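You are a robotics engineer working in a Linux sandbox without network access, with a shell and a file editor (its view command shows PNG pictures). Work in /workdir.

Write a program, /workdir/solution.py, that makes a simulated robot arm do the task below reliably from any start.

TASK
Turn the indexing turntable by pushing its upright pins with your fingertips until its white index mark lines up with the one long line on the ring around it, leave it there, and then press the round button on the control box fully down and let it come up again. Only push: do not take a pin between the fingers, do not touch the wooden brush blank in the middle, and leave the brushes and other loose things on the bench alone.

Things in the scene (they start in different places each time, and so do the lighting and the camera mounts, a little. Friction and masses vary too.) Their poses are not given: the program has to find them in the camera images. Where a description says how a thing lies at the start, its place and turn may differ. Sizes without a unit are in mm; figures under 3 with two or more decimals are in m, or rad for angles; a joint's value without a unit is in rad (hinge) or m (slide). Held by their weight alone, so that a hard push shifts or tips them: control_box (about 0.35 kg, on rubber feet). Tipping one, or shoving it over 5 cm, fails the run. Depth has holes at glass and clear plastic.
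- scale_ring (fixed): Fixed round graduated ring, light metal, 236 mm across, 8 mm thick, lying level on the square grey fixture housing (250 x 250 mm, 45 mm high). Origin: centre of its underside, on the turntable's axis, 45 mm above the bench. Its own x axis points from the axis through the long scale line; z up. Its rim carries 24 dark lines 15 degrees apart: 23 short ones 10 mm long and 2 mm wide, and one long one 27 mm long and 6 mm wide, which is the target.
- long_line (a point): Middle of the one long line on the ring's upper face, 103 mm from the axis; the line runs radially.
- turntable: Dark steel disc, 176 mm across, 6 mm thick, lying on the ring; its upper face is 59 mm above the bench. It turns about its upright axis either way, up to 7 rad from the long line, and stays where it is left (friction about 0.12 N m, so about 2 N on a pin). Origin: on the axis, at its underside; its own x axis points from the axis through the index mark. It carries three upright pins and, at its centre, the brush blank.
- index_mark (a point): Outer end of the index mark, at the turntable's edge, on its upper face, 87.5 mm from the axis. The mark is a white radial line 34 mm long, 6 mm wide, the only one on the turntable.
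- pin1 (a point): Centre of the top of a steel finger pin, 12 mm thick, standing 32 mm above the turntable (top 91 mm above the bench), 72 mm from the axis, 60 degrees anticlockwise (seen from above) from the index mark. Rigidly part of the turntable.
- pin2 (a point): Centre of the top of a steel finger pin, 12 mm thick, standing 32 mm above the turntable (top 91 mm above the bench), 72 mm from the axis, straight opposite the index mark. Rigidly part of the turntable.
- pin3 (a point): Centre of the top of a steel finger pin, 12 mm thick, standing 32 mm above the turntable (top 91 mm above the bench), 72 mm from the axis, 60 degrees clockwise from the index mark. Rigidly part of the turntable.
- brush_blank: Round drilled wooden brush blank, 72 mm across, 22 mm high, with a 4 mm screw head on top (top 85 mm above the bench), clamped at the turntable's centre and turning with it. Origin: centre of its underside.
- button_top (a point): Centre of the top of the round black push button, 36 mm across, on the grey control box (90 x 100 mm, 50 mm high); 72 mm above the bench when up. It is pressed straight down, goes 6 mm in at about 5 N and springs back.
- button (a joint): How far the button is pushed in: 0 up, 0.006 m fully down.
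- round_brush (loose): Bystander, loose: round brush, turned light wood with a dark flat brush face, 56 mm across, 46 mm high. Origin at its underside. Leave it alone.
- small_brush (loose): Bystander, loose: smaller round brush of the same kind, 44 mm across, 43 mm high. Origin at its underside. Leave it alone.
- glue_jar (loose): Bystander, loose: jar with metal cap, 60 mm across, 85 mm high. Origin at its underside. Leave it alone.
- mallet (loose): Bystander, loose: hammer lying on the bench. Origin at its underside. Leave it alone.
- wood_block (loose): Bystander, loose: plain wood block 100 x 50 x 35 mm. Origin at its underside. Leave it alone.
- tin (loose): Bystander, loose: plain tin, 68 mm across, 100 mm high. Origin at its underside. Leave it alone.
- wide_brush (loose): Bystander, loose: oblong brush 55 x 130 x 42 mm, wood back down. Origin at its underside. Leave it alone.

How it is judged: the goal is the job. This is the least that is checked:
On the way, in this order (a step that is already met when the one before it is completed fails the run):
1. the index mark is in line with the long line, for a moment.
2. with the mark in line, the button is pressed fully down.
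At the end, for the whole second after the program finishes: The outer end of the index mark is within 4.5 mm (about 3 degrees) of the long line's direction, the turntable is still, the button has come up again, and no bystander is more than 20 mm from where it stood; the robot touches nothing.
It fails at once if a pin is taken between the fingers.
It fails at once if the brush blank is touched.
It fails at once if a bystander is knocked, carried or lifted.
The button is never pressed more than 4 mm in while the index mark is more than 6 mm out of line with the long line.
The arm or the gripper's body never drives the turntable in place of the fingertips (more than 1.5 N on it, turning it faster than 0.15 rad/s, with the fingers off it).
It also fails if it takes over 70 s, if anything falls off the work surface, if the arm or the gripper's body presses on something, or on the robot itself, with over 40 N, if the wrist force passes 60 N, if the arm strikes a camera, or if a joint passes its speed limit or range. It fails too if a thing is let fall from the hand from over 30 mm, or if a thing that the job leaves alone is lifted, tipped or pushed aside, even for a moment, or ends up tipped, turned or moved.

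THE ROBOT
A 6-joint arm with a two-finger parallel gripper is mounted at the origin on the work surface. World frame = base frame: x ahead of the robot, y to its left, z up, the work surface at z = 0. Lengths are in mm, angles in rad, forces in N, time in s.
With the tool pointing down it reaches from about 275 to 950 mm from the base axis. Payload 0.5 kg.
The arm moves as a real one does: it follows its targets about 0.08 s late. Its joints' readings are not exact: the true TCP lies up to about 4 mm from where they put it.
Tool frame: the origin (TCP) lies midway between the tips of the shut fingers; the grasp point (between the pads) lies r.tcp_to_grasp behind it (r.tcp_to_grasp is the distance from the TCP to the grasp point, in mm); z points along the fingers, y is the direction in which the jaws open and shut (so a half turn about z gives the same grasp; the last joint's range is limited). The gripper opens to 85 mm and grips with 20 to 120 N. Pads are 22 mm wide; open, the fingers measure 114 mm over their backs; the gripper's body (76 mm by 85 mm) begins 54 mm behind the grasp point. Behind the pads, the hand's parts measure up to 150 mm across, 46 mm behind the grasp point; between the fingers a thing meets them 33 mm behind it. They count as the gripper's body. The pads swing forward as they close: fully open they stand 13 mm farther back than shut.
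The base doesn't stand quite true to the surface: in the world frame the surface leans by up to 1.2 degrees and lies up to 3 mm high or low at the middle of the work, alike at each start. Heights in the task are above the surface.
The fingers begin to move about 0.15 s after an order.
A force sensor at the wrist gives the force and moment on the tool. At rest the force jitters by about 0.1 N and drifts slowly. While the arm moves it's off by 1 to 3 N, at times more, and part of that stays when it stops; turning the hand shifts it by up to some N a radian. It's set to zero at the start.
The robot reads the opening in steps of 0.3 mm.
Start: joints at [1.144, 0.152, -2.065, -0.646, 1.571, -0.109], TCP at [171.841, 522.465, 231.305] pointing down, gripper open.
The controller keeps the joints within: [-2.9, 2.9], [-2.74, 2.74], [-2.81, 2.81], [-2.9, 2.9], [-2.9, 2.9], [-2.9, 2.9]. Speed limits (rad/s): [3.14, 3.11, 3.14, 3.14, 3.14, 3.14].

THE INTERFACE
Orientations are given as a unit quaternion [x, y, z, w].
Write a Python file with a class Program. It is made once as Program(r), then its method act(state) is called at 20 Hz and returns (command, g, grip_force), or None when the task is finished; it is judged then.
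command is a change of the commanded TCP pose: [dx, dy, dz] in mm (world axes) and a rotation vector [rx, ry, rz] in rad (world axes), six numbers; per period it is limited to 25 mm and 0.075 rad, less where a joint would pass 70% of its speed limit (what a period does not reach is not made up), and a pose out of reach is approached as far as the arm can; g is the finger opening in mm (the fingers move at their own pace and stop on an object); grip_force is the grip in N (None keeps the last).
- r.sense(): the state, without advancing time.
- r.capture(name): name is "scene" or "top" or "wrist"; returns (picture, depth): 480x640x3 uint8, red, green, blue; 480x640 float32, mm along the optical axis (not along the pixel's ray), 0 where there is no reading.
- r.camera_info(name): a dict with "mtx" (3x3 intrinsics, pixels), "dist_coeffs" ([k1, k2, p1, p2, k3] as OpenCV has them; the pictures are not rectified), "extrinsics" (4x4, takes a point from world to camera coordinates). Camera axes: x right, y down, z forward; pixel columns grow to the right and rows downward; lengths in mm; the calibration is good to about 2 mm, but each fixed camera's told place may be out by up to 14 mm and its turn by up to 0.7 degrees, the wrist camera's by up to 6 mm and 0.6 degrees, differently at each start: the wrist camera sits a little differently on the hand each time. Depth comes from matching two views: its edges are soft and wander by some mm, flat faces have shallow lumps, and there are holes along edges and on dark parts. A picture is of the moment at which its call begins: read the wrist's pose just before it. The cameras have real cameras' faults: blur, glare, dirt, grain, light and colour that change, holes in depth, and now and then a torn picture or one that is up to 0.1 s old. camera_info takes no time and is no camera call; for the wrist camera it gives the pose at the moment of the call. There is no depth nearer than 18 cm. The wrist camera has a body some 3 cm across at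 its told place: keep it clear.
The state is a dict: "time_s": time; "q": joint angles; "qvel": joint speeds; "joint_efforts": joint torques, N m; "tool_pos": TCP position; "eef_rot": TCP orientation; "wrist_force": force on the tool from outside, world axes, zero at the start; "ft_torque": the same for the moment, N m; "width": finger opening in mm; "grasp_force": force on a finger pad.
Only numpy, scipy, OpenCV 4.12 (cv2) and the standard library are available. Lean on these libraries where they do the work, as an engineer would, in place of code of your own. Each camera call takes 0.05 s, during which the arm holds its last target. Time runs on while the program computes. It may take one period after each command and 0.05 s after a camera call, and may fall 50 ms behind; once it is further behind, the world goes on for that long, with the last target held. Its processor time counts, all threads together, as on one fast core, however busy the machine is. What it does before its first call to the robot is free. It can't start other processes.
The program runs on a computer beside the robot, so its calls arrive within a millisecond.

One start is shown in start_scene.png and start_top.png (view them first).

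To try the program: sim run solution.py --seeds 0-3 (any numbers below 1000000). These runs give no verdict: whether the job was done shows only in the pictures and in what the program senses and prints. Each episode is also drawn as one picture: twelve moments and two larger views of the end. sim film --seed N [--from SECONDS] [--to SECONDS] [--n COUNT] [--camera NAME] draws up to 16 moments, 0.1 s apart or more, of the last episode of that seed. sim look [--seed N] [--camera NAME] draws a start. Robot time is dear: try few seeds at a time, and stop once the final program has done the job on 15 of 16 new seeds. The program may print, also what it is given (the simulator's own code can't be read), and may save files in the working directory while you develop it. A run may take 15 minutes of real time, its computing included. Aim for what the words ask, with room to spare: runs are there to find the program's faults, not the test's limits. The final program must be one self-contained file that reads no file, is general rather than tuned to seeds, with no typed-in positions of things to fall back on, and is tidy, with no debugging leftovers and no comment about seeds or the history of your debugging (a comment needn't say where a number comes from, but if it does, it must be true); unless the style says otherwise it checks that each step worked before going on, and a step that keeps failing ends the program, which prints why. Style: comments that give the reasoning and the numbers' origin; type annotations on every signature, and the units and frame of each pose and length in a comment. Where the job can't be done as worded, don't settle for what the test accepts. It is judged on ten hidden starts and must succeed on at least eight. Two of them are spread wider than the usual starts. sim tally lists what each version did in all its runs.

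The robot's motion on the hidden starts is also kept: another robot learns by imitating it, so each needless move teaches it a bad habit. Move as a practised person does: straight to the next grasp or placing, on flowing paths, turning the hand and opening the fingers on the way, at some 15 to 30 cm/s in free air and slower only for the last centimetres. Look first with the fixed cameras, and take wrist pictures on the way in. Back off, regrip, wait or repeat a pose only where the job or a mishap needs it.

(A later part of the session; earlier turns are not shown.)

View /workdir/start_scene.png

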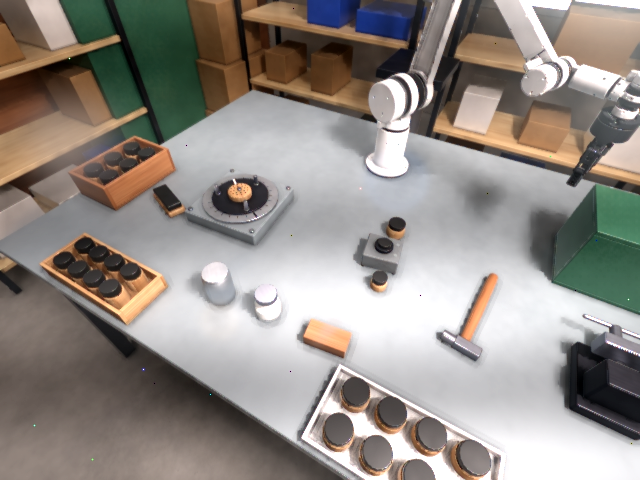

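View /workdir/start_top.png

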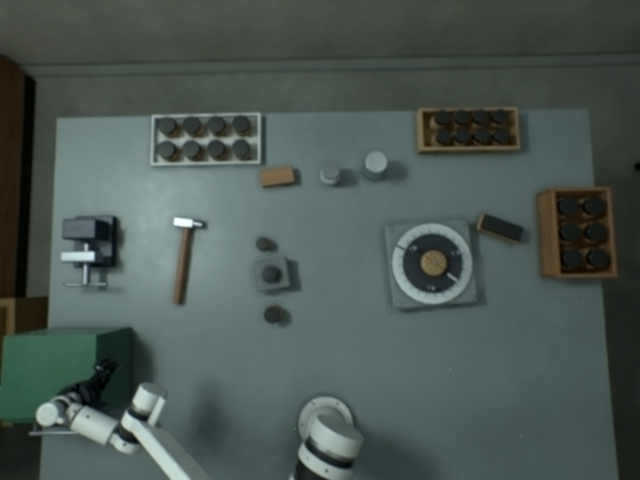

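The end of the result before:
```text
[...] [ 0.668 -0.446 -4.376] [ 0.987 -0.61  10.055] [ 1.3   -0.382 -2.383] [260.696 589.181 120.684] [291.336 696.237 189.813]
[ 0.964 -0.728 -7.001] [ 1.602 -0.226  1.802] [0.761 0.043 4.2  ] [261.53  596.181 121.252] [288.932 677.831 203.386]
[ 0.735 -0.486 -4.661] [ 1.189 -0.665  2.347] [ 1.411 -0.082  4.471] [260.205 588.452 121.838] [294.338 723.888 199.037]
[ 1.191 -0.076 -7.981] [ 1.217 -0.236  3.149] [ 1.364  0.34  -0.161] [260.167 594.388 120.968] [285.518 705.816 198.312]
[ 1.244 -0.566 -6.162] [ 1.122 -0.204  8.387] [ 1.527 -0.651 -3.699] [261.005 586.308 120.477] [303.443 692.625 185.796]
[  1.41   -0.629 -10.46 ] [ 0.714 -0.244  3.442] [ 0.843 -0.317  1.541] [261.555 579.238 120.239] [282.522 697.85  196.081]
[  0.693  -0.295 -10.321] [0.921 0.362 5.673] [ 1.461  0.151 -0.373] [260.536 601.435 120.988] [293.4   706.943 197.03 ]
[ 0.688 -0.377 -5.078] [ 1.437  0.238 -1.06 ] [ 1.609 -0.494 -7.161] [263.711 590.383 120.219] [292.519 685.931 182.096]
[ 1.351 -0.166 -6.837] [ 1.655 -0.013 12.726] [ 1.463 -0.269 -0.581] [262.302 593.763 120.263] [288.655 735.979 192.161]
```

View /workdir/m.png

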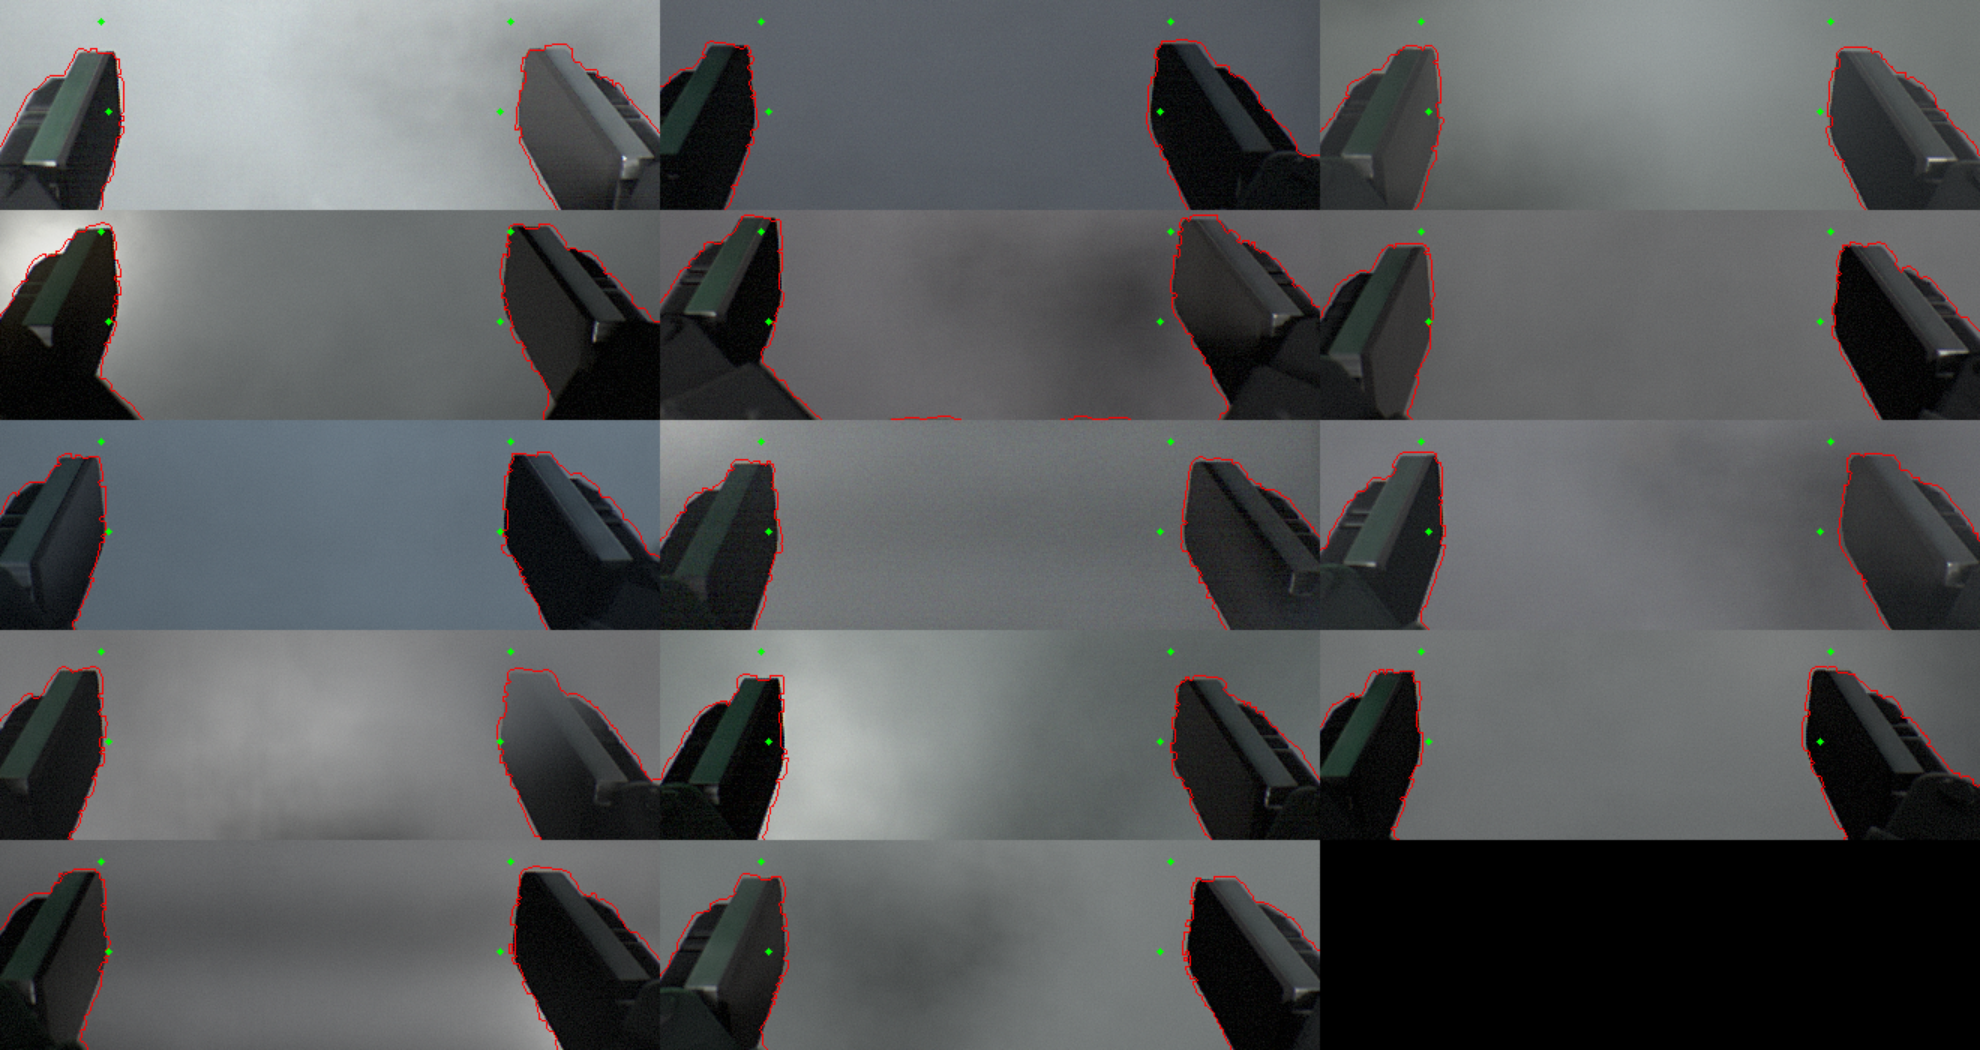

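```bash
cd /workdir; cat > vis.py <<'E'
import cv2, numpy as np
from scipy import ndimage
class View:
    def __init__(s,info,pic,depth):
        s.K=np.asarray(info['mtx'],float);s.D=np.asarray(info['dist_coeffs'],float);s.E=np.array(info['extrinsics'],float)
        s.grey=cv2.cvtColor(pic,cv2.COLOR_RGB2GRAY).astype('float32');s.depth=depth;s.pic=pic
    def project(s,P):
        c=P.reshape(-1,3)@s.E[:3,:3].T+s.E[:3,3]
        return cv2.projectPoints(c,np.zeros(3),np.zeros(3),s.K,s.D)[0].reshape(P.shape[:-1]+(2,)).astype('float32')
    def sample(s,P):
        return cv2.remap(s.grey,s.project(P),None,cv2.INTER_LINEAR,borderValue=np.nan)
    def cloud(s,k):
        v,u=np.mgrid[:480:k,:640:k];d=s.depth[::k,::k];m=d>0
        xy=cv2.undistortPoints(np.stack([u[m],v[m]],-1)[:,None].astype('float32'),s.K,s.D)[:,0]
        return (np.c_[xy*d[m][:,None],d[m]]-s.E[:3,3])@s.E[:3,:3]
def survey(v):
    P=v.cloud(1); P=P[(P[:,0]>0)&(P[:,0]<1000)&(abs(P[:,1])<800)]
    Q=P[::20];A=np.c_[Q[:,:2],np.ones(len(Q))];k=abs(Q[:,2])<40
    for t in(15,8,5,5):
        co=np.linalg.lstsq(A[k],Q[k,2],rcond=None)[0];k=abs(A@co-Q[:,2])<t
    h=P[:,2]-P[:,:2]@co[:2]-co[2]
    C=5;H=np.full((200,320),np.nan,'float32');o=np.argsort(h)
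    H[(P[o,0]/C).astype(int),((P[o,1]+800)/C).astype(int)]=h[o]
    seen=np.isfinite(H).astype('float32')
    out=[]
    for zones in ([(0,28,81),(45,85,59),(92,115,53),(185,200,0)],[(0,13,72),(26,40,50),(75,85,0)]):
        S=1
        for a,b,z in zones:
            n=int(b/C);r=np.hypot(*np.mgrid[-n:n+1,-n:n+1])*C;K=((r>=a)&(r<=b)).astype('float32');K/=K.sum()
            f=np.nan_to_num(np.exp(-.5*((H-z)/8)**2))
            S=S*cv2.filter2D(f,-1,K)/np.maximum(cv2.filter2D(seen,-1,K),.3)
        i,j=np.unravel_index(S.argmax(),S.shape);b=S[i,j]
        S2=S.copy();S2[max(i-12,0):i+12,max(j-12,0):j+12]=0
        w=np.maximum(S-S2-.7*b,0);i,j=ndimage.center_of_mass(w)
        xy=np.array([(i+.5)*C,(j+.5)*C-800])
        out.append((np.r_[xy,xy@co[:2]+co[2]],b,S2.max()))
    return out
def polar(c,r,a,dz=0):
    R,A=np.meshgrid(r,a,indexing='ij');return c+np.stack([R*np.cos(A),R*np.sin(A),R*0+dz],-1)
if __name__=='__main__':
  import glob,pickle,time
  np.set_printoptions(precision=1,suppress=True)
  R=[]
  for f in sorted(glob.glob('d/s*')):
    D=pickle.load(open(f,'rb'));row=[]
    for n in('top','scene'):
        v=View(*D[n][0]);t=time.process_time();o=survey(v)
        print(n,*['%s %.2f %.2f |'%x for x in o],'%.2f'%(time.process_time()-t))
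        row.append(v.sample(polar(o[0][0],np.arange(30,130),np.radians(np.arange(0,360,.5)),57)))
    R.append(np.hstack(row))
  cv2.imwrite('m.png',np.vstack(R))
  D=pickle.load(open(sorted(glob.glob('d/s*'))[0],'rb'))
  p=D['wrist'][0][1][330:480,:,::-1]
  cv2.imwrite('m2.png',cv2.resize(np.hstack([p[:,110:240],p[:,470:620]]),None,fx=5,fy=5,interpolation=cv2.INTER_CUBIC))
E
python3 vis.py
```

View /workdir/m.png

View /workdir/m2.png

```text
top [530.1 141.2   5.1] 0.67 0.03 | [ 613.4 -197.8    6.8] 0.75 0.20 | 0.27
scene [512.  136.5  10.5] 0.80 0.05 | [ 594.5 -198.8    9.5] 0.70 0.18 | 0.32
top [553.8 -88.   -5.9] 0.64 0.03 | [607.7 320.8  -1.9] 0.62 0.17 | 0.33
scene [ 568.7 -107.    -7. ] 0.78 0.04 | [622.3 300.3  -4.5] 0.78 0.18 | 0.35
top [576.8 147.    8. ] 0.63 0.04 | [ 633.1 -168.3    9.5] 0.77 0.20 | 0.32
scene [559.7 154.3  -5.9] 0.72 0.06 | [ 616.7 -162.4   -7.4] 0.73 0.20 | 0.29
top [614.7  62.8 -10.2] 0.65 0.03 | [ 501.3 -209.6  -11.6] 0.70 0.18 | 0.29
scene [615.2  60.8  12. ] 0.74 0.03 | [ 505.8 -213.1   11.2] 0.62 0.16 | 0.30
top [475.6 -73.   -0.4] 0.69 0.04 | [497.3 254.2  -0.8] 0.66 0.17 | 0.30
scene [481.6 -80.2   7.4] 0.79 0.05 | [496.9 247.7   5.1] 0.70 0.17 | 0.30
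top [ 481.9 -158.4   10.5] 0.67 0.05 | [431.3 200.3   5.8] 0.71 0.17 | 0.30
scene [ 483.7 -147.4   -2.8] 0.78 0.07 | [432.5 210.6  -6.4] 0.74 0.23 | 0.30
top [ 529.6 -140.1    1.8] 0.68 0.04 | [505.6 218.4  -0.3] 0.72 0.21 | 0.31
scene [ 518.7 -131.3    3.6] 0.76 0.05 | [500.4 230.3   3.7] 0.77 0.20 | 0.31
top [468.7 217.9  -1.9] 0.64 0.03 | [ 445.9 -116.9    1.6] 0.74 0.19 | 0.29
scene [479.9 224.    2.5] 0.79 0.04 | [ 460.3 -112.3    2.5] 0.72 0.17 | 0.31
top [ 592.6 -173.4    4.8] 0.65 0.03 | [596.9  97.5   3.8] 0.67 0.21 | 0.30
scene [ 574.2 -174.2   -0.6] 0.74 0.04 | [574.2  98.8   1. ] 0.69 0.17 | 0.33
top [527.1 215.5   7.2] 0.63 0.03 | [ 548.5 -239.6    9.2] 0.70 0.18 | 0.30
scene [534.7 221.6  -6.6] 0.76 0.05 | [ 557.2 -235.3   -0.9] 0.69 0.21 | 0.30
top [573.9 192.3   3.2] 0.59 0.03 | [415.6 -14.6   2.1] 0.72 0.19 | 0.33
scene [582.  183.4   1. ] 0.69 0.04 | [424.8 -21.9  -0.1] 0.75 0.18 | 0.33
top [501.7 212.2   6.3] 0.69 0.04 | [ 502.8 -167.8    3.9] 0.64 0.20 | 0.32
scene [502.9 222.2  -1. ] 0.80 0.05 | [ 503.1 -159.8   -2. ] 0.68 0.18 | 0.33
top [ 531.1 -168.    -2.3] 0.67 0.03 | [464.2 155.5  -2.5] 0.73 0.19 | 0.30
scene [ 531.2 -178.4   -6.1] 0.73 0.06 | [467.2 145.  -10.7] 0.70 0.20 | 0.29
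top [615.8 -18.5  14.7] 0.59 0.03 | [548.9 315.8  12.7] 0.70 0.20 | 0.32
scene [596.5 -24.    0.7] 0.70 0.04 | [529.5 310.6  -2.6] 0.73 0.17 | 0.31
[ WARN:0@3.521] global loadsave.cpp:1063 imwrite_ Unsupported depth image for selected encoder is fallbacked to CV_8U.
```

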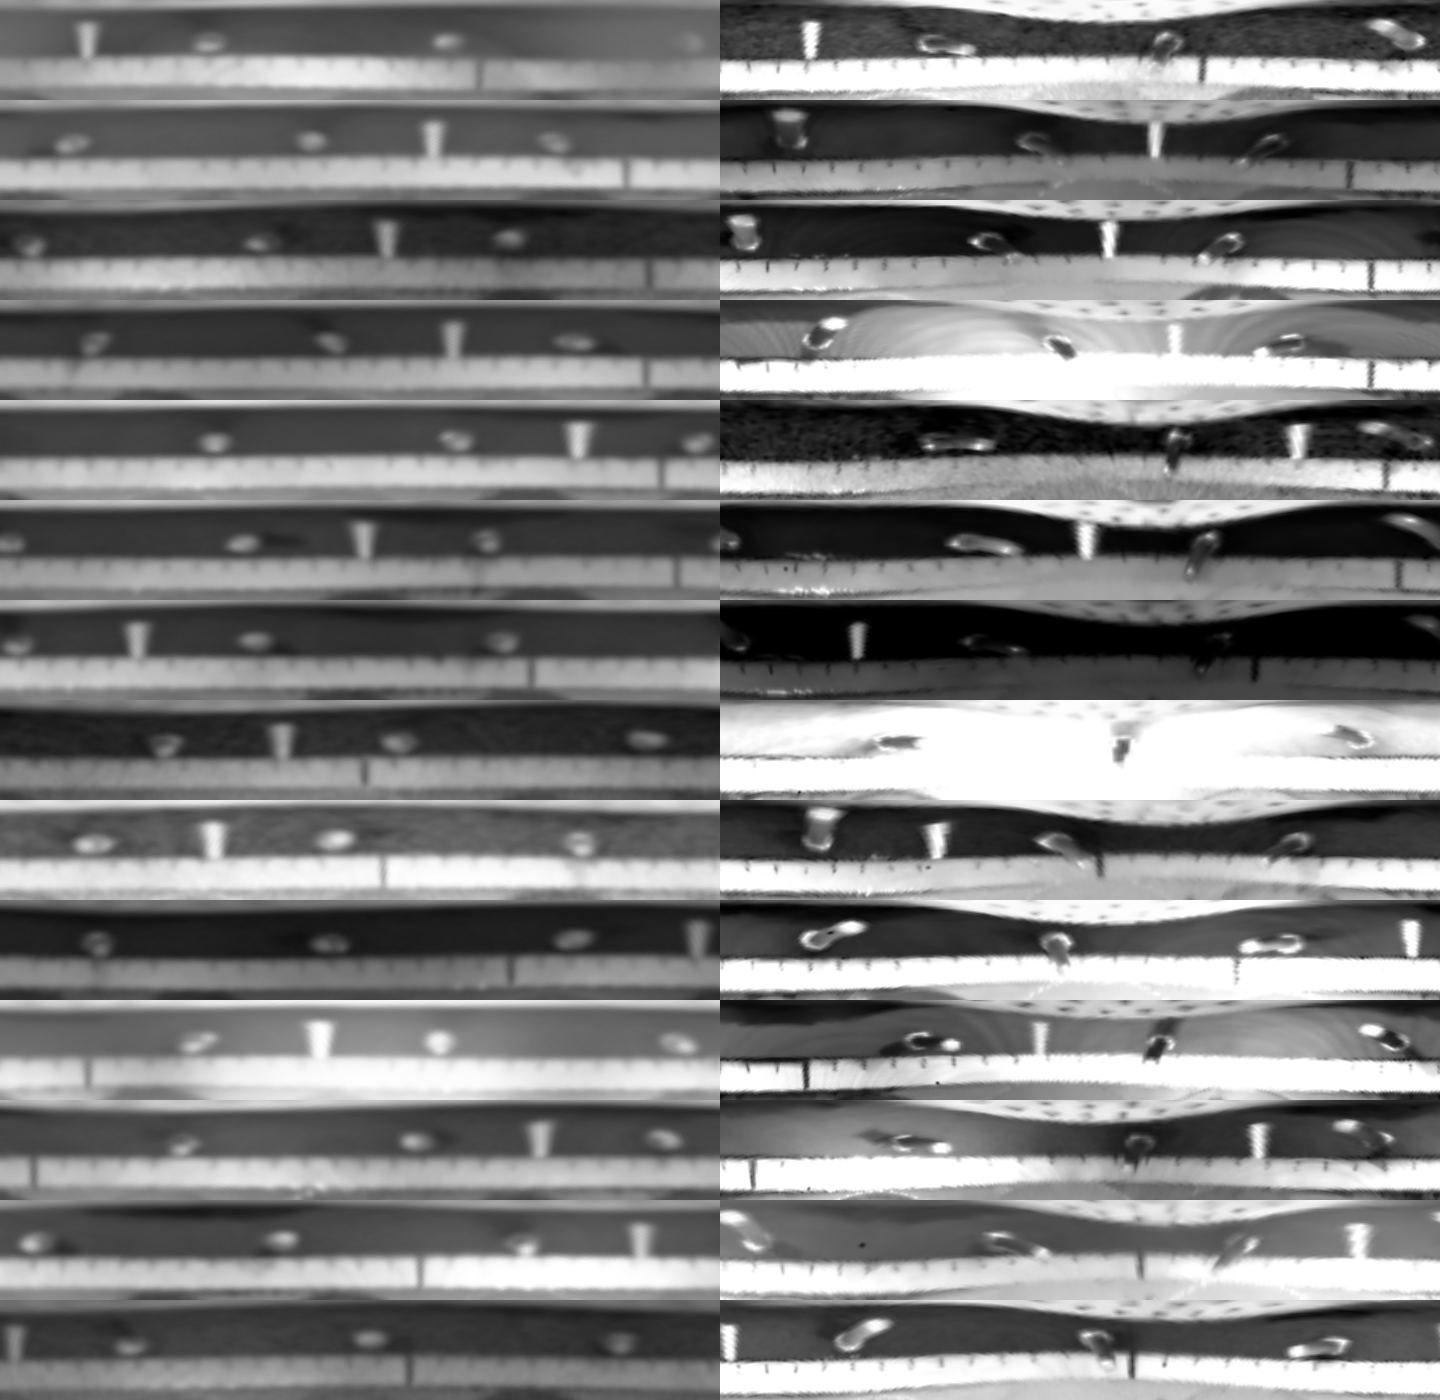

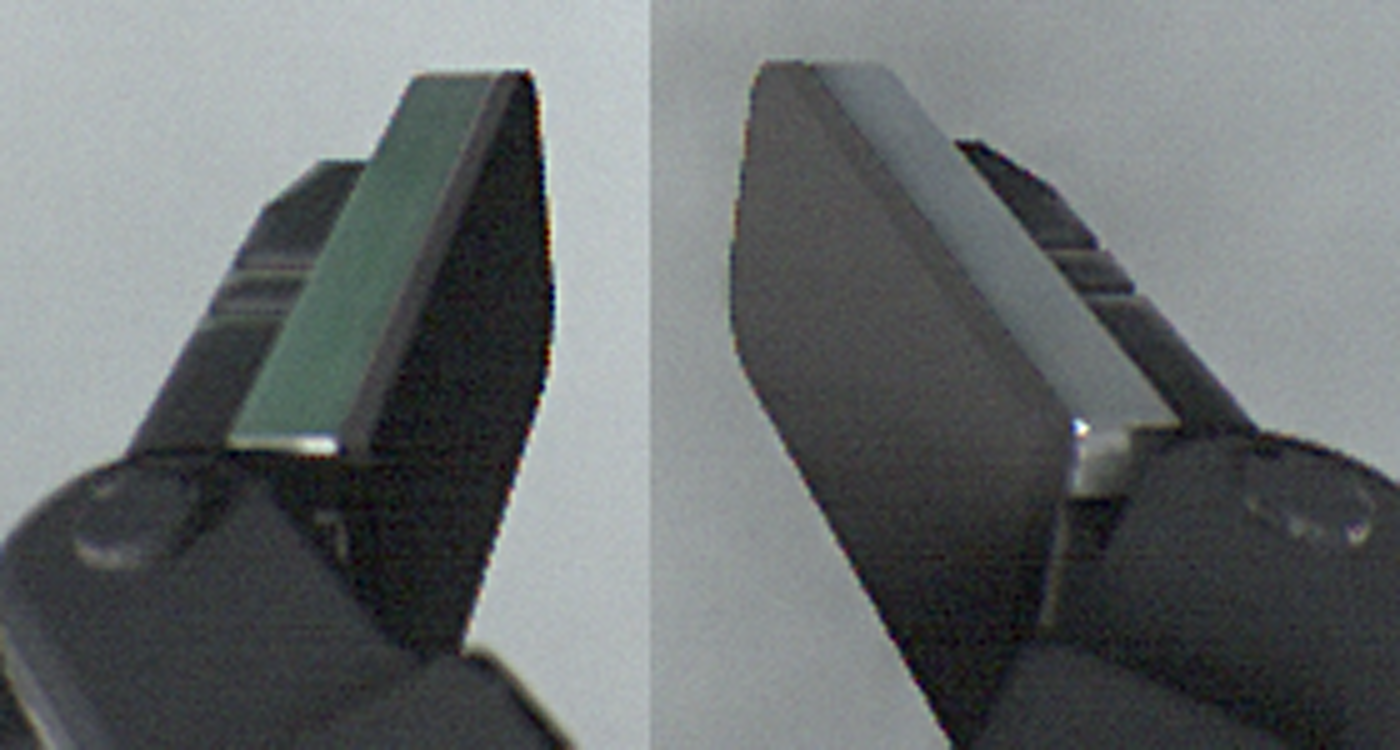

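```bash
cd /workdir; cat > solution.py <<'E'
"""Turn the indexing turntable to its long line with a fingertip, then press the button.

A fixed camera finds the fixture, the button and the two lines. On the way in, the wrist
camera refines them. The shut fingers come down behind a pin and sweep it round with the back
of one pad, the hand turning with the table, until the wrist camera shows the lines meeting.
The button is then pressed by feel.

Lengths are in mm, angles in rad, forces in N and times in s. Positions are in the world frame
unless a comment says otherwise. A "bearing" is an angle about the turntable's axis and a "yaw"
is the direction of the tool's x axis, both anticlockwise from world x. The tool always points
down. A "foot" is the point of the bench under a thing's centre; "heights" count from there.
"""
from dataclasses import dataclass
from typing import Any, Generator, Optional

import cv2
import numpy as np
from scipy import ndimage
from scipy.optimize import least_squares
from scipy.spatial.transform import Rotation

Array = np.ndarray
Order = tuple[Array, float, float]  # pose change (mm, rad; world), opening (mm), grip (N)
Steps = Generator[Order, None, Any]
Zones = tuple[tuple[float, float, float], ...]

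# Radii and heights from the task's description, mm.
DISC_RADIUS, DISC_HEIGHT, RING_HEIGHT = 88.0, 59.0, 53.0
PIN_CIRCLE, PIN_RADIUS, PIN_HEIGHT = 72.0, 6.0, 91.0
BUTTON_RADIUS, BUTTON_HEIGHT, BOX_HEIGHT, BUTTON_STROKE = 18.0, 72.0, 50.0, 6.0
# Rings (inner radius, outer radius, height; mm) by which a height map shows each thing,
# however it is turned. They keep clear of the edges, where depth is soft.
FIXTURE_ZONES = ((0, 28, 81), (45, 85, DISC_HEIGHT), (92, 115, RING_HEIGHT), (185, 200, 0))
BOX_ZONES = ((0, 13, BUTTON_HEIGHT), (26, 40, BOX_HEIGHT), (75, 85, 0))

PERIOD = 0.05  # s
PAD_THICKNESS = 8.0  # mm, from the TCP to the back of a shut pad
PUSH_HEIGHT = 76.0  # mm; half way up the pin, so well clear of the disc
CLEAR_HEIGHT = PIN_HEIGHT + 15.0  # mm; from here up the tips pass over the pins and the tin
LOOK_HEIGHT = 150.0  # mm; the wrist camera has depth from here and sees past the fingertips
RUN_UP = 16.0  # mm between pad and pin as the fingers come down
ALIGNED = np.radians(1.5)  # half of what the task allows
WRIST_RANGE = 2.7  # rad; the last joint's limit is 2.9
FREE_SPEED = 280.0  # mm/s
TURN_RATE = 1.3  # rad/s; a command may ask for 1.5
PRESS_FORCE = 12.0  # N; over twice the spring's 5 N, so the button is on its stop
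ATTEMPTS = 3


class Failure(Exception):
    """A step could not be done; the message says why."""


def wrap(angle: float) -> float:
    """The same angle within half a turn of zero."""
    return (angle + np.pi) % (2 * np.pi) - np.pi


def direction(vector: Array) -> float:
    """Angle of a world vector from the x axis, seen from above."""
    return float(np.arctan2(vector[1], vector[0]))


def polar(foot: Array, radius: Array | float, bearing: Array | float,
          height: Array | float) -> Array:
    """World points (..., 3) round a foot; the other arguments are broadcast together."""
    parts = np.broadcast_arrays(radius * np.cos(bearing), radius * np.sin(bearing), height)
    return foot + np.stack(parts, axis=-1)


def tool_pose(state: dict) -> Array:
    """The 4x4 matrix that takes tool coordinates to world coordinates (mm)."""
    pose = np.eye(4)
    pose[:3, :3] = Rotation.from_quat(state["eef_rot"]).as_matrix()
    pose[:3, 3] = state["tool_pos"]
    return pose


# ---------------------------------------------------------------------------- seeing

class View:
    """One picture with its depth and calibration."""

    def __init__(self, info: dict, picture: Array, depth: Array) -> None:
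        self.matrix = np.asarray(info["mtx"], float)
        self.distortion = np.asarray(info["dist_coeffs"], float)
        pose = np.linalg.inv(info["extrinsics"])
        self.axes, self.place = pose[:3, :3], pose[:3, 3]  # of the camera; world, mm
        self.grey = cv2.cvtColor(picture, cv2.COLOR_RGB2GRAY).astype(np.float32)
        self.depth = depth  # mm along the optical axis

    def project(self, points: Array) -> Array:
        """Pixels (..., 2) of world points (..., 3); far outside for those not in view."""
        local = (points.reshape(-1, 3) - self.place) @ self.axes
        pixels = cv2.projectPoints(local, np.zeros(3), np.zeros(3), self.matrix,
                                   self.distortion)[0]
        return pixels.reshape(points.shape[:-1] + (2,)).astype(np.float32)

    def rays(self, pixels: Array) -> Array:
        """World directions (n, 3) through pixels (n, 2), scaled to 1 mm of depth."""
        flat = cv2.undistortPoints(pixels[:, None].astype(np.float32), self.matrix,
                                   self.distortion)[:, 0]
        return np.c_[flat, np.ones(len(flat))] @ self.axes.T

    def sample(self, points: Array) -> Array:
        """Grey levels at a grid of world points (rows, columns, 3); NaN where unseen."""
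        return cv2.remap(self.grey, self.project(points), None, cv2.INTER_LINEAR,
                         borderValue=np.nan)

    def cloud(self, stride: int) -> Array:
        """World points (n, 3) of every stride-th pixel that has depth."""
        rows, columns = stride * np.array(np.nonzero(self.depth[::stride, ::stride]))
        return self.place + self.rays(np.c_[columns, rows]) * self.depth[rows, columns, None]

    def hide(self, corners: Array) -> None:
        """Mark as unseen what lies behind the convex body with these world corners."""
        hull = cv2.convexHull(self.project(corners).astype(np.int32))
        cv2.fillConvexPoly(self.grey, hull, np.nan)


def mount_error(view: View, state: dict) -> Optional[Array]:
    """True less told place of the wrist camera (tool frame, mm), from the open fingers.

    The fingers are too near for depth, so they show as two holes whatever the light. The rays
    to the middles of their two tip edges, laid through the known tips, meet at the camera.
    """
    holes = cv2.morphologyEx((view.depth == 0).astype(np.uint8), cv2.MORPH_OPEN, np.ones((5, 5)))
    labels = cv2.connectedComponents(holes)[1]
    pose = tool_pose(state)
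    lhs, rhs = np.zeros((3, 3)), np.zeros(3)
    for side in (-1, 1):
        # Tool frame: open, the tips stand 13 mm back; 40 mm back is well inside the pad.
        tip, pad = (pose[:3] @ [0, side * state["width"] / 2, z, 1] for z in (-13, -40))
        column, row = view.project(pad).astype(int)
        label = labels[min(row, len(labels) - 1), column]
        if label == 0:
            return None
        finger = labels == label
        top = int(np.argmax(finger.sum(axis=1) >= 12))  # half the 24 px that a tip is thick
        # In the pictures the tip edge is 60 px long, and the hole 2 px wider than the finger.
        runs = [np.flatnonzero(line) for line in finger[top + 15:top + 46]]
        if not runs or min(map(len, runs)) == 0:
            return None
        inner = np.mean([run[0] + 2 if side > 0 else run[-1] - 2 for run in runs])
        ray = view.rays(np.array([[inner, top + 30]]))[0]
        across = np.eye(3) - np.outer(ray, ray) / (ray @ ray)
        lhs += across
        rhs += across @ tip
    error = (np.linalg.solve(lhs, rhs) - view.place) @ pose[:3, :3]
    return error if np.linalg.norm(error) < 13.0 else None  # more than the mount can be out


def match_zones(heights: Array, cell: float, zones: Zones) -> Optional[Array]:
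    """Where (row, column) a height map with cells of this size (mm) shows the zones."""
    seen = np.isfinite(heights).astype(np.float32)
    score = np.ones_like(seen)
    for inner, outer, height in zones:
        reach = int(outer / cell)
        radius = cell * np.hypot(*np.mgrid[-reach:reach + 1, -reach:reach + 1])
        kernel = ((radius >= inner) & (radius <= outer)).astype(np.float32)
        kernel /= kernel.sum()
        fits = np.nan_to_num(np.exp(-0.5 * ((heights - height) / 8.0) ** 2))
        # Holes don't count against a zone as long as a third of it is seen.
        score *= cv2.filter2D(fits, -1, kernel) / np.maximum(cv2.filter2D(seen, -1, kernel), 0.33)
    peak = np.unravel_index(score.argmax(), score.shape)
    if score[peak] < 0.35:  # measured: the things score about 0.7, the clutter up to 0.25
        return None
    weight = np.maximum(score - 0.7 * score[peak], 0)
    labels = ndimage.label(weight)[0]
    return np.array(ndimage.center_of_mass(weight, labels, labels[peak]))


def survey(view: View) -> list[Optional[Array]]:
    """Feet of the fixture and of the button in a fixed camera's depth; None if not found."""
    cell, corner, shape = 5.0, np.array([0.0, -800.0]), (200, 320)  # mm; the bench ahead
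    points = view.cloud(1)
    index = np.floor((points[:, :2] - corner) / cell).astype(int)
    inside = np.all((index >= 0) & (index < shape), axis=1)
    points, index = points[inside], index[inside]

    # Bench and camera both lean, so heights are taken from a plane fitted to the bench.
    some = points[::20]
    design, plane = np.c_[some[:, :2], np.ones(len(some))], np.zeros(3)
    for band in (40.0, 15.0, 8.0, 5.0):  # mm
        near = np.abs(design @ plane - some[:, 2]) < band
        plane = np.linalg.lstsq(design[near], some[near, 2], rcond=None)[0]
    heights = np.full(shape, np.nan, np.float32)
    above = points[:, 2] - points[:, :2] @ plane[:2] - plane[2]
    np.fmax.at(heights, tuple(index.T), above.astype(np.float32))

    feet = []
    for zones in (FIXTURE_ZONES, BOX_ZONES):
        found = match_zones(heights, cell, zones)
        xy = None if found is None else corner + (found + 0.5) * cell
        feet.append(None if xy is None else np.r_[xy, xy @ plane[:2] + plane[2]])
    return feet


def level(view: View, foot: Array, zone: tuple[float, float, float]) -> Optional[Array]:
    """The foot with its z taken from this view's depth on a flat zone round it."""
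    inner, outer, height = zone
    points = view.cloud(4)
    radius = np.linalg.norm(points[:, :2] - foot[:2], axis=1)
    z = points[(radius > inner) & (radius < outer), 2]
    return np.r_[foot[:2], np.median(z) - height] if len(z) >= 40 else None


def fit_disc(view: View, foot: Array, radius: float, top: float, bottom: float,
             window: float) -> Optional[Array]:
    """Foot of a dark upright cylinder on a lighter ground, from its outline.

    The cylinder reaches from height bottom to top, and stands within window (mm) of foot.
    """
    bearings = np.linspace(0, 2 * np.pi, 90, endpoint=False)
    outward = np.c_[np.cos(bearings), np.sin(bearings)]
    # Where the dark wall faces the camera, the outline is its lower edge.
    heights = np.where(outward @ (view.place - foot)[:2] > radius, bottom, top)
    radii = radius + np.linspace(-window, window, 49)
    rise = ndimage.gaussian_filter1d(view.sample(polar(foot, radii[:, None], bearings, heights)),
                                     1.2, axis=0, order=1, mode="nearest")
    rise = np.nan_to_num(rise)
    strength = rise.max(axis=0)
    clear = strength > max(0.5, 0.3 * np.percentile(strength, 90))
    edge = (radii[rise.argmax(axis=0), None] * outward)[clear]
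    needed = 0.3 * len(bearings)
    if len(edge) < needed:
        return None
    # Each edge point votes for the centres that lie one radius from it; the winner is refined.
    centres = window * np.mgrid[-1:1:21j, -1:1:21j].reshape(2, -1).T
    on_circle = np.abs(np.linalg.norm(edge - centres[:, None], axis=2) - radius) < 1 + window / 12
    best = on_circle.sum(axis=1).argmax()
    fit = least_squares(lambda p: np.linalg.norm(edge - p[:2], axis=1) - p[2],
                        np.r_[centres[best], radius], loss="cauchy", f_scale=0.7, max_nfev=15)
    if np.sum(np.abs(fit.fun) < 1.5) < needed or abs(fit.x[2] - radius) > 2 + 0.06 * radius:
        return None
    return foot + np.r_[fit.x[:2], 0.0]


def find_axis(view: View, foot: Array) -> Optional[Array]:
    """Foot of the turntable's axis as this view has it, given a guess within about 30 mm."""
    rough = fit_disc(view, foot, DISC_RADIUS, DISC_HEIGHT, RING_HEIGHT, 36.0)
    if rough is None:
        return None
    return fit_disc(view, rough, DISC_RADIUS, DISC_HEIGHT, RING_HEIGHT, 12.0)


def find_stripe(view: View, foot: Array, radii: Array, height: float, shade: int,
                near: Optional[float]) -> Optional[float]:
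    """Bearing of a radial stripe 6 mm wide, light (shade 1) or dark (shade -1).

    It is sought within 15 degrees of the bearing near, or all round if that is None. It must
    stand out from both its sides at nearly all the radii (mm), which no pin, shadow edge or
    short line does.
    """
    step = np.radians(0.25)
    flank = int(8.0 / radii.mean() / step)  # samples from the stripe's middle to its sides
    half = flank + (760 if near is None else 60)
    bearings = (near or 0.0) + step * np.arange(-half, half + 1)
    strip = shade * view.sample(polar(foot, radii[:, None], bearings, height))
    strip = ndimage.gaussian_filter1d(strip, flank / 5, axis=1, truncate=2.0)
    sides = np.maximum(strip[:, :-2 * flank], strip[:, 2 * flank:])
    contrast = np.percentile(np.nan_to_num(strip[:, flank:-flank] - sides), 25, axis=0)
    peak = int(contrast.argmax())
    if contrast[peak] < 8.0:  # grey levels
        return None
    weight = np.maximum(contrast - 0.5 * contrast[peak], 0)
    labels = ndimage.label(weight)[0]
    return float(np.average(bearings[flank:-flank], weights=weight * (labels == labels[peak])))


def find_mark(view: View, foot: Array, near: Optional[float] = None) -> Optional[float]:
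    """Bearing of the index mark, which runs from 53.5 to 87.5 mm out."""
    return find_stripe(view, foot, np.linspace(57, 82, 9), DISC_HEIGHT, 1, near)


def find_line(view: View, foot: Array, near: Optional[float] = None) -> Optional[float]:
    """Bearing of the long line, which runs from 89.5 to 116.5 mm out."""
    return find_stripe(view, foot, np.linspace(97, 113, 9), RING_HEIGHT, -1, near)


class Estimate:
    """The median of the three latest readings, which drops a torn or old picture."""

    def __init__(self, guess: Array | float, spread: float) -> None:
        self.value = guess
        self.spread = spread  # how near two readings must be to agree, in the value's unit
        self.readings: list[Array | float] = []
        self.sure = False

    def add(self, reading: Array | float | None) -> None:
        """Take in a reading; None stands for a picture that gave none."""
        if reading is None:
            return
        self.readings = self.readings[-2:] + [reading]
        middle = np.median(self.readings, axis=0)
        agreed = sum(np.linalg.norm(r - middle) < self.spread for r in self.readings) >= 2
        if agreed or not self.sure:
            self.value, self.sure = middle, agreed


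# ---------------------------------------------------------------------------- moving

class Glide:
    """A coordinate or point that flows to a goal which may change on the way."""

    def __init__(self, value: Array | float, braking: float) -> None:
        self.value = np.array(value, float)
        self.velocity = np.zeros_like(self.value)
        self.braking = braking  # the value's unit per s^2

    def towards(self, goal: Array | float, top_speed: float, dt: float) -> float:
        """Advance by dt (s) and return the distance that is left."""
        gap = goal - self.value
        distance = max(float(np.linalg.norm(gap)), 1e-9)
        ease = 0.1 * self.braking  # the braking fades out over the last 0.1 s
        speed = min(top_speed, np.sqrt(2 * self.braking * distance + ease ** 2) - ease)
        change = gap / distance * speed - self.velocity
        most = 1.5 * self.braking * dt
        self.velocity = self.velocity + change * most / max(np.linalg.norm(change), most)
        self.value = self.value + self.velocity * dt
        return float(np.linalg.norm(goal - self.value))


@dataclass
class Push:
    """How the hand stands to the turntable during one push."""

    sense: float  # 1 anticlockwise, -1 clockwise
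    lead: float  # bearing of the TCP less that of the mark, with the pad on the pin
    twist: float  # yaw less the bearing of the TCP; not wrapped


class Program:
    """Runs the job as one generator, which yields an order each period."""

    # A wedge that holds the shut fingers, as far back as the wrist camera sees them (tool, mm).
    FINGERS = np.array([[sx * x, sy * y, z, 1.0] for sx in (-1, 1) for sy in (-1, 1)
                        for x, y, z in ((13, 13, 2), (18, 45, -70))])

    def __init__(self, r: Any) -> None:
        self.robot = r
        self.state = r.sense()
        pose = tool_pose(self.state)
        self.sent_place = pose[:3, 3]  # the commanded TCP pose; world, mm
        self.sent_turn = Rotation.from_matrix(pose[:3, :3])
        self.xy = Glide(pose[:2, 3], 500.0)
        self.z = Glide(pose[2, 3], 500.0)
        self.yaw = Glide(direction(pose[:3, 0]), 3.0)
        # With the tool down, yaw = first joint - last joint + a constant.
        self.yaw_offset = float(self.yaw.value) + self.state["q"][5] - direction(self.sent_place)
        self.dt = PERIOD  # s of the path that the next order has to cover
        self.pictured = -np.inf  # time of the last wrist picture
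        self.mount = np.zeros(3)  # correction of the wrist camera's place; tool frame, mm
        self.axis = self.button = np.zeros(3)  # feet; world, mm
        self.mark = self.line = 0.0  # bearings
        self.steps = self.job()

    def act(self, state: dict) -> Optional[Order]:
        """The next order, or None once the job is done or has failed."""
        self.state = state
        try:
            return next(self.steps, None)
        except Failure as failure:
            print(f"Stopped: {failure}.")
            return None

    def job(self) -> Steps:
        """The whole task; a step is repeated only if its check fails."""
        self.look_round()
        for _ in range(ATTEMPTS):
            push = self.choose_push()
            yield from self.reach_pin(push)
            yield from self.sweep(push)
            if abs(wrap(self.line - self.mark)) < ALIGNED:
                break
        else:
            raise Failure("the mark will not come into line, so the button was left alone")
        print(f"The mark is {np.degrees(wrap(self.mark - self.line)):.1f} degrees from the line.")
        for _ in range(ATTEMPTS):
            yield from self.reach_button()
            if (yield from self.press()):
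                return
        raise Failure("the button was not felt to go down to its stop and come up again")

    # ------------------------------------------------------------------------ helpers

    def move(self) -> Steps:
        """Send the glides' pose, with the fingers shut, and wait one period."""
        shift = np.r_[self.xy.value, self.z.value] - self.sent_place
        wanted = Rotation.from_euler("xz", [np.pi, float(self.yaw.value)])
        turn = (wanted * self.sent_turn.inv()).as_rotvec()
        # What exceeds a period's limits would be lost, so it is kept for the next period.
        # The last joint may turn by 70% of 3.14 rad/s, or 0.11 rad a period.
        swing = direction(self.sent_place + shift) - direction(self.sent_place)
        excess = max(1.0, np.linalg.norm(shift) / 24.0, np.linalg.norm(turn) / 0.074,
                     abs(swing - turn[2]) / 0.1)
        self.sent_place = self.sent_place + shift / excess
        self.sent_turn = Rotation.from_rotvec(turn / excess) * self.sent_turn
        self.dt = PERIOD
        yield np.r_[shift, turn] / excess, 0.0, 20.0

    def take(self, camera: str) -> View:
        """A picture, with the state read at the same moment."""
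        self.state = self.robot.sense()
        return View(self.robot.camera_info(camera), *self.robot.capture(camera))

    def glance(self) -> Optional[View]:
        """A corrected wrist picture; None if the last is so recent that the arm would stutter."""
        if self.state["time_s"] - self.pictured < 2.5 * PERIOD:
            return None
        view = self.take("wrist")
        self.pictured = self.state["time_s"]
        pose = tool_pose(self.state)
        view.place = view.place + pose[:3, :3] @ self.mount
        view.hide(self.FINGERS @ pose[:3].T)
        return view

    def force_up(self) -> float:
        """Upward force on the tool (N), with the sensor's offset still in it."""
        return float(self.state["wrist_force"][2])

    def last_joint(self, xy: Array, yaw: float) -> float:
        """The last joint's angle, to about 0.05 rad, with the TCP over xy (world, mm)."""
        return direction(xy) + self.yaw_offset - yaw

    # ------------------------------------------------------------------------ steps

    def look_round(self) -> None:
        """Find everything with a fixed camera, and the wrist camera's place on the hand."""
        for camera in ("top", "scene") * ATTEMPTS:
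            view = self.take(camera)
            axis, button = survey(view)
            if axis is None or button is None:
                continue
            outline = find_axis(view, axis)
            axis = axis if outline is None else outline
            mark, line = find_mark(view, axis), find_line(view, axis)
            if mark is not None and line is not None:
                self.axis, self.button, self.mark, self.line = axis, button, mark, line
                break
        else:
            raise Failure("neither fixed camera shows the fixture, both lines and the button")
        for _ in range(ATTEMPTS):
            view = self.take("wrist")
            mount = mount_error(view, self.state)
            if mount is not None:
                self.mount = mount
                return
        print("The fingertips were not made out; the wrist camera's told place is used.")

    def choose_push(self) -> Push:
        """Go the short way round, on the pin and with the pad that are quickest to reach.

        Only the two pins beside the mark are used: from those the wrist camera sees the mark.
        """
        turn = wrap(self.line - self.mark)
        sense = 1.0 if turn > 0 else -1.0
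        options = []
        for pin in (np.pi / 3, -np.pi / 3):
            lead = sense * (pin - np.arcsin((PAD_THICKNESS + PIN_RADIUS) / PIN_CIRCLE))
            first = self.mark + lead - sense * RUN_UP / PIN_CIRCLE
            bearings = np.linspace(first, self.mark + turn + lead, 8)
            path = polar(self.axis, PIN_CIRCLE, bearings, 0.0)[:, :2]
            for twist in np.pi * np.arange(-4, 5):
                joint = max(abs(self.last_joint(p, b + twist)) for p, b in zip(path, bearings))
                # Behind the pin that follows the mark, the mark is near the picture's edge.
                cost = abs(first + twist - self.yaw.value) + (2.0 if pin < 0 else 0.0)
                options.append((max(joint, WRIST_RANGE), cost, Push(sense, lead, twist)))
        return min(options, key=lambda option: option[:2])[2]

    def reach_pin(self, push: Push) -> Steps:
        """Swoop down behind the pin, correcting the aim with wrist pictures on the way."""
        axis, mark = Estimate(self.axis, 3.0), Estimate(self.mark, np.radians(1.5))
        waited = 0.0
        while True:
            bearing = mark.value + push.lead - push.sense * RUN_UP / PIN_CIRCLE
            goal = polar(axis.value, PIN_CIRCLE, bearing, PUSH_HEIGHT)
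            # Travel and turn are paced to end together.
            far = np.linalg.norm(goal[:2] - self.xy.value)
            askew = abs(bearing + push.twist - self.yaw.value)
            time_left = max(far / FREE_SPEED, askew / TURN_RATE, 1e-6)
            self.xy.towards(goal[:2], max(far / time_left, 150.0), self.dt)
            self.yaw.towards(bearing + push.twist, min(1.2 * askew / time_left + 0.1, TURN_RATE),
                             self.dt)
            # The tips sink as they draw near, and go below the pins only once the aim is sure.
            sure = axis.sure and mark.sure
            on_aim = sure and far < 8.0 and askew < 0.1
            floor = PUSH_HEIGHT if on_aim else CLEAR_HEIGHT if sure else LOOK_HEIGHT
            z = axis.value[2] + floor
            self.z.towards(np.clip(self.z.value, z, z + 250.0 * time_left), 180.0, self.dt)
            yield from self.move()

            height = self.z.value - axis.value[2]
            if on_aim and height < PIN_HEIGHT - 3.0:
                break
            if time_left < 0.6 and height > CLEAR_HEIGHT and (view := self.glance()):
                foot = find_axis(view, axis.value)
                if foot is not None:
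                    mark.add(find_mark(view, foot, self.mark))
                    axis.add(self.settle_foot(view, foot, FIXTURE_ZONES[2]))
            waited += PERIOD if far < 8.0 else 0.0
            if waited > 4.0:
                raise Failure("the wrist camera does not show the turntable and its mark")
        # The fixed camera is out by nearly the same at the button as at the axis.
        self.button = self.button + axis.value - self.axis
        self.axis, self.mark = axis.value, float(mark.value)

    @staticmethod
    def settle_foot(view: View, foot: Array, zone: tuple[float, float, float]) -> Optional[Array]:
        """Slide a foot along the line of sight until its zone lies where the depth has it."""
        true = level(view, foot, zone)
        if true is None:
            return None
        sight = foot + [0, 0, zone[2]] - view.place
        return foot + sight * (true[2] - foot[2]) / sight[2]

    def read_dial(self, view: View, mark_near: float) -> Optional[float]:
        """Bearing of the line less that of the mark, both from this one picture."""
        foot = find_axis(view, self.axis)
        if foot is None:
            return None
        mark, line = find_mark(view, foot, mark_near), find_line(view, foot, self.line)
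        return None if mark is None or line is None else wrap(line - mark)

    def sweep(self, push: Push) -> Steps:
        """Push the pin round until the lines meet, lift off, and read where the mark stands."""
        arc = Glide(self.mark + push.lead - push.sense * RUN_UP / PIN_CIRCLE, 2.0)
        end = Estimate(self.mark + wrap(self.line - self.mark) + push.lead, np.radians(0.7))
        rest = np.array(self.state["wrist_force"])

        def follow(goal: float, rate: float, height: float) -> Steps:
            """One period along the pin circle; returns the angle left to the goal bearing."""
            angle = arc.towards(goal, rate, self.dt)
            self.xy.value = polar(self.axis, PIN_CIRCLE, arc.value, 0.0)[:2]
            self.yaw.value = arc.value + push.twist
            self.z.towards(self.axis[2] + height, 180.0, self.dt)
            yield from self.move()
            return angle

        left, jammed = np.inf, False
        while left > np.radians(0.1) and not jammed:
            # A push can't be taken back, so the last centimetres leave time for pictures.
            left = yield from follow(end.value, min(TURN_RATE, 0.12 + 2.2 * left), PUSH_HEIGHT)
            jammed = np.linalg.norm(self.state["wrist_force"] - rest) > 20.0  # a pin takes 2 N
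            if np.radians(1) < left < np.radians(30) and (view := self.glance()):
                lag = wrap(direction(self.state["tool_pos"] - self.axis) - arc.value)
                error = self.read_dial(view, arc.value + lag - push.lead)
                end.add(None if error is None else arc.value + lag + error)
            if push.sense * (end.value - arc.value) < 0:
                break

        # Easing 4 mm off the pin while rising keeps the pad from dragging it.
        self.mark = wrap(self.line + arc.value - end.value)
        away = arc.value - push.sense * 4.0 / PIN_CIRCLE
        error = Estimate(0.0, np.radians(0.5))
        while self.z.value - self.axis[2] < CLEAR_HEIGHT:
            yield from follow(away, 0.5, LOOK_HEIGHT)
            if not error.sure and (view := self.glance()):
                error.add(self.read_dial(view, self.mark))
        if not error.sure:
            raise Failure("no camera shows whether the mark is in line")
        self.mark = wrap(self.line - error.value)

    def reach_button(self) -> Steps:
        """Arch over to just above the button, correcting the aim with wrist pictures."""
        button = Estimate(self.button, 2.5)
        # The yaw is kept, unless the base's swing would run the last joint out of range.
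        joint = self.last_joint(self.button, self.yaw.value)
        yaw = self.yaw.value + joint - np.clip(joint, -WRIST_RANGE, WRIST_RANGE)
        while True:
            far = self.xy.towards(button.value[:2], FREE_SPEED, self.dt)
            self.yaw.towards(yaw, TURN_RATE, self.dt)
            height = min(LOOK_HEIGHT, BUTTON_HEIGHT + 6.0 + 3.0 * far)
            above = self.z.towards(button.value[2] + height, 180.0, self.dt)
            yield from self.move()
            if far < 1.0 and above < 2.0:
                break
            if far < 120.0 and self.z.value - button.value[2] > 115 and (view := self.glance()):
                pass
        self.button = button.value

    def press(self) -> Steps:
        """Press the button to its stop and lift off; returns whether the stroke was felt."""
        rest = self.force_up()
        top = self.button[2] + BUTTON_HEIGHT
        while self.force_up() - rest < PRESS_FORCE:
            if self.z.towards(top - BUTTON_STROKE - 10.0, 12.0, self.dt) < 0.5:
                break
            yield from self.move()
        self.z.velocity = 0.0
        while self.z.towards(top + 35.0, 150.0, self.dt) > 1.0:
            yield from self.move()
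        return True
E
cat > mk.sh <<'E'
cat solution.py > dev.py
cat >> dev.py <<'X'

import pickle, time as _t
_P=Program
_add=Estimate.add
_cur=[None]
def add(s,r):
    _add(s,r)
    f=lambda v: None if v is None else (np.round(v,1) if np.ndim(v) else round(float(np.degrees(v)),2))
    _cur[0].L['est'].append('%.2f %s %s -> %s %s'%(_cur[0].state['time_s'],_cur[0].phase(),f(r),f(s.value),s.sure))
Estimate.add=add
class _R:
    def __init__(s,r,p): s.r=r;s.p=p
    def __getattr__(s,k): return getattr(s.r,k)
    def capture(s,n):
        st=s.r.sense();i=s.r.camera_info(n);o=s.r.capture(n)
        s.p.L['pics'].append((n,st,i,o[0],o[1],s.p.ph,s.p.axis,s.p.button,s.p.mark,s.p.line));return o
class Program(_P):
    def __init__(s,r):
        s.L={'pics':[],'st':[],'est':[]};s.ph='look';_cur[0]=s;super().__init__(_R(r,s))
    def phase(s): return s.ph
    def act(s,st):
        o=super().act(st)
        g=s.steps.gi_yieldfrom
        s.ph=g.__name__ if g else 'end'
        s.L['st'].append((st,s.ph,s.sent_place.copy(),float(s.yaw.value)))
        if o is None:
            for n in('top','scene','wrist'):
                v=s.take(n)
                if n!='wrist':
                    f=find_axis(v,s.axis)
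                    if f is not None:
                        m,l=find_mark(v,f),find_line(v,f,s.line)
                        if m is not None and l is not None: print('final',n,round(np.degrees(wrap(m-l)),2),end='; ')
            s.L['mount']=s.mount
            fn='d/r_%d_%d.pkl'%tuple(np.round(s.L['pics'][-1][6][:2]));print(fn,'mount',s.mount.round(1))
            pickle.dump(s.L,open(fn,'wb'))
        return o
X
E
sh mk.sh; sim run dev.py --seeds 0-1
```

```text
seed 0: stopped at 8.76 s: the program stopped with an error, or used up its computing time (8.76 s, 0.11 s of it while the program computed)
  peaks (forces smoothed over 0.04 s; joint_speed as a share of its limit): {'wrist_N': 1.97, 'joint_speed': 0.38}
  printed:
    Traceback (most recent call last):
      File "/workdir/dev.py", line 629, in act
        pickle.dump(s.L,open(fn,'wb'))
        ~~~~~~~~~~~^^^^^^^^^^^^^^^^^^^
    OSError: [Errno 27] File too large
    Stopped: the wrist camera does not show the turntable and its mark.
    final top 166.77; final scene 165.76; d/r_531_139.pkl mount [ 3.6 -3.5  3.7]
seed 1: ran (9.09 s, 0.09 s of it while the program computed)
  peaks (forces smoothed over 0.04 s; joint_speed as a share of its limit): {'wrist_N': 4.63, 'joint_speed': 0.37}
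  printed:
    Stopped: no camera shows whether the mark is in line.
    final top 3.34; final scene 3.21; d/r_566_-108.pkl mount [3.4 2.8 2.6]
seed 0 drawn, picture: /workdir/pics/film_16_0.png
seed 1 drawn, picture: /workdir/pics/film_16_1.png
2 run
```

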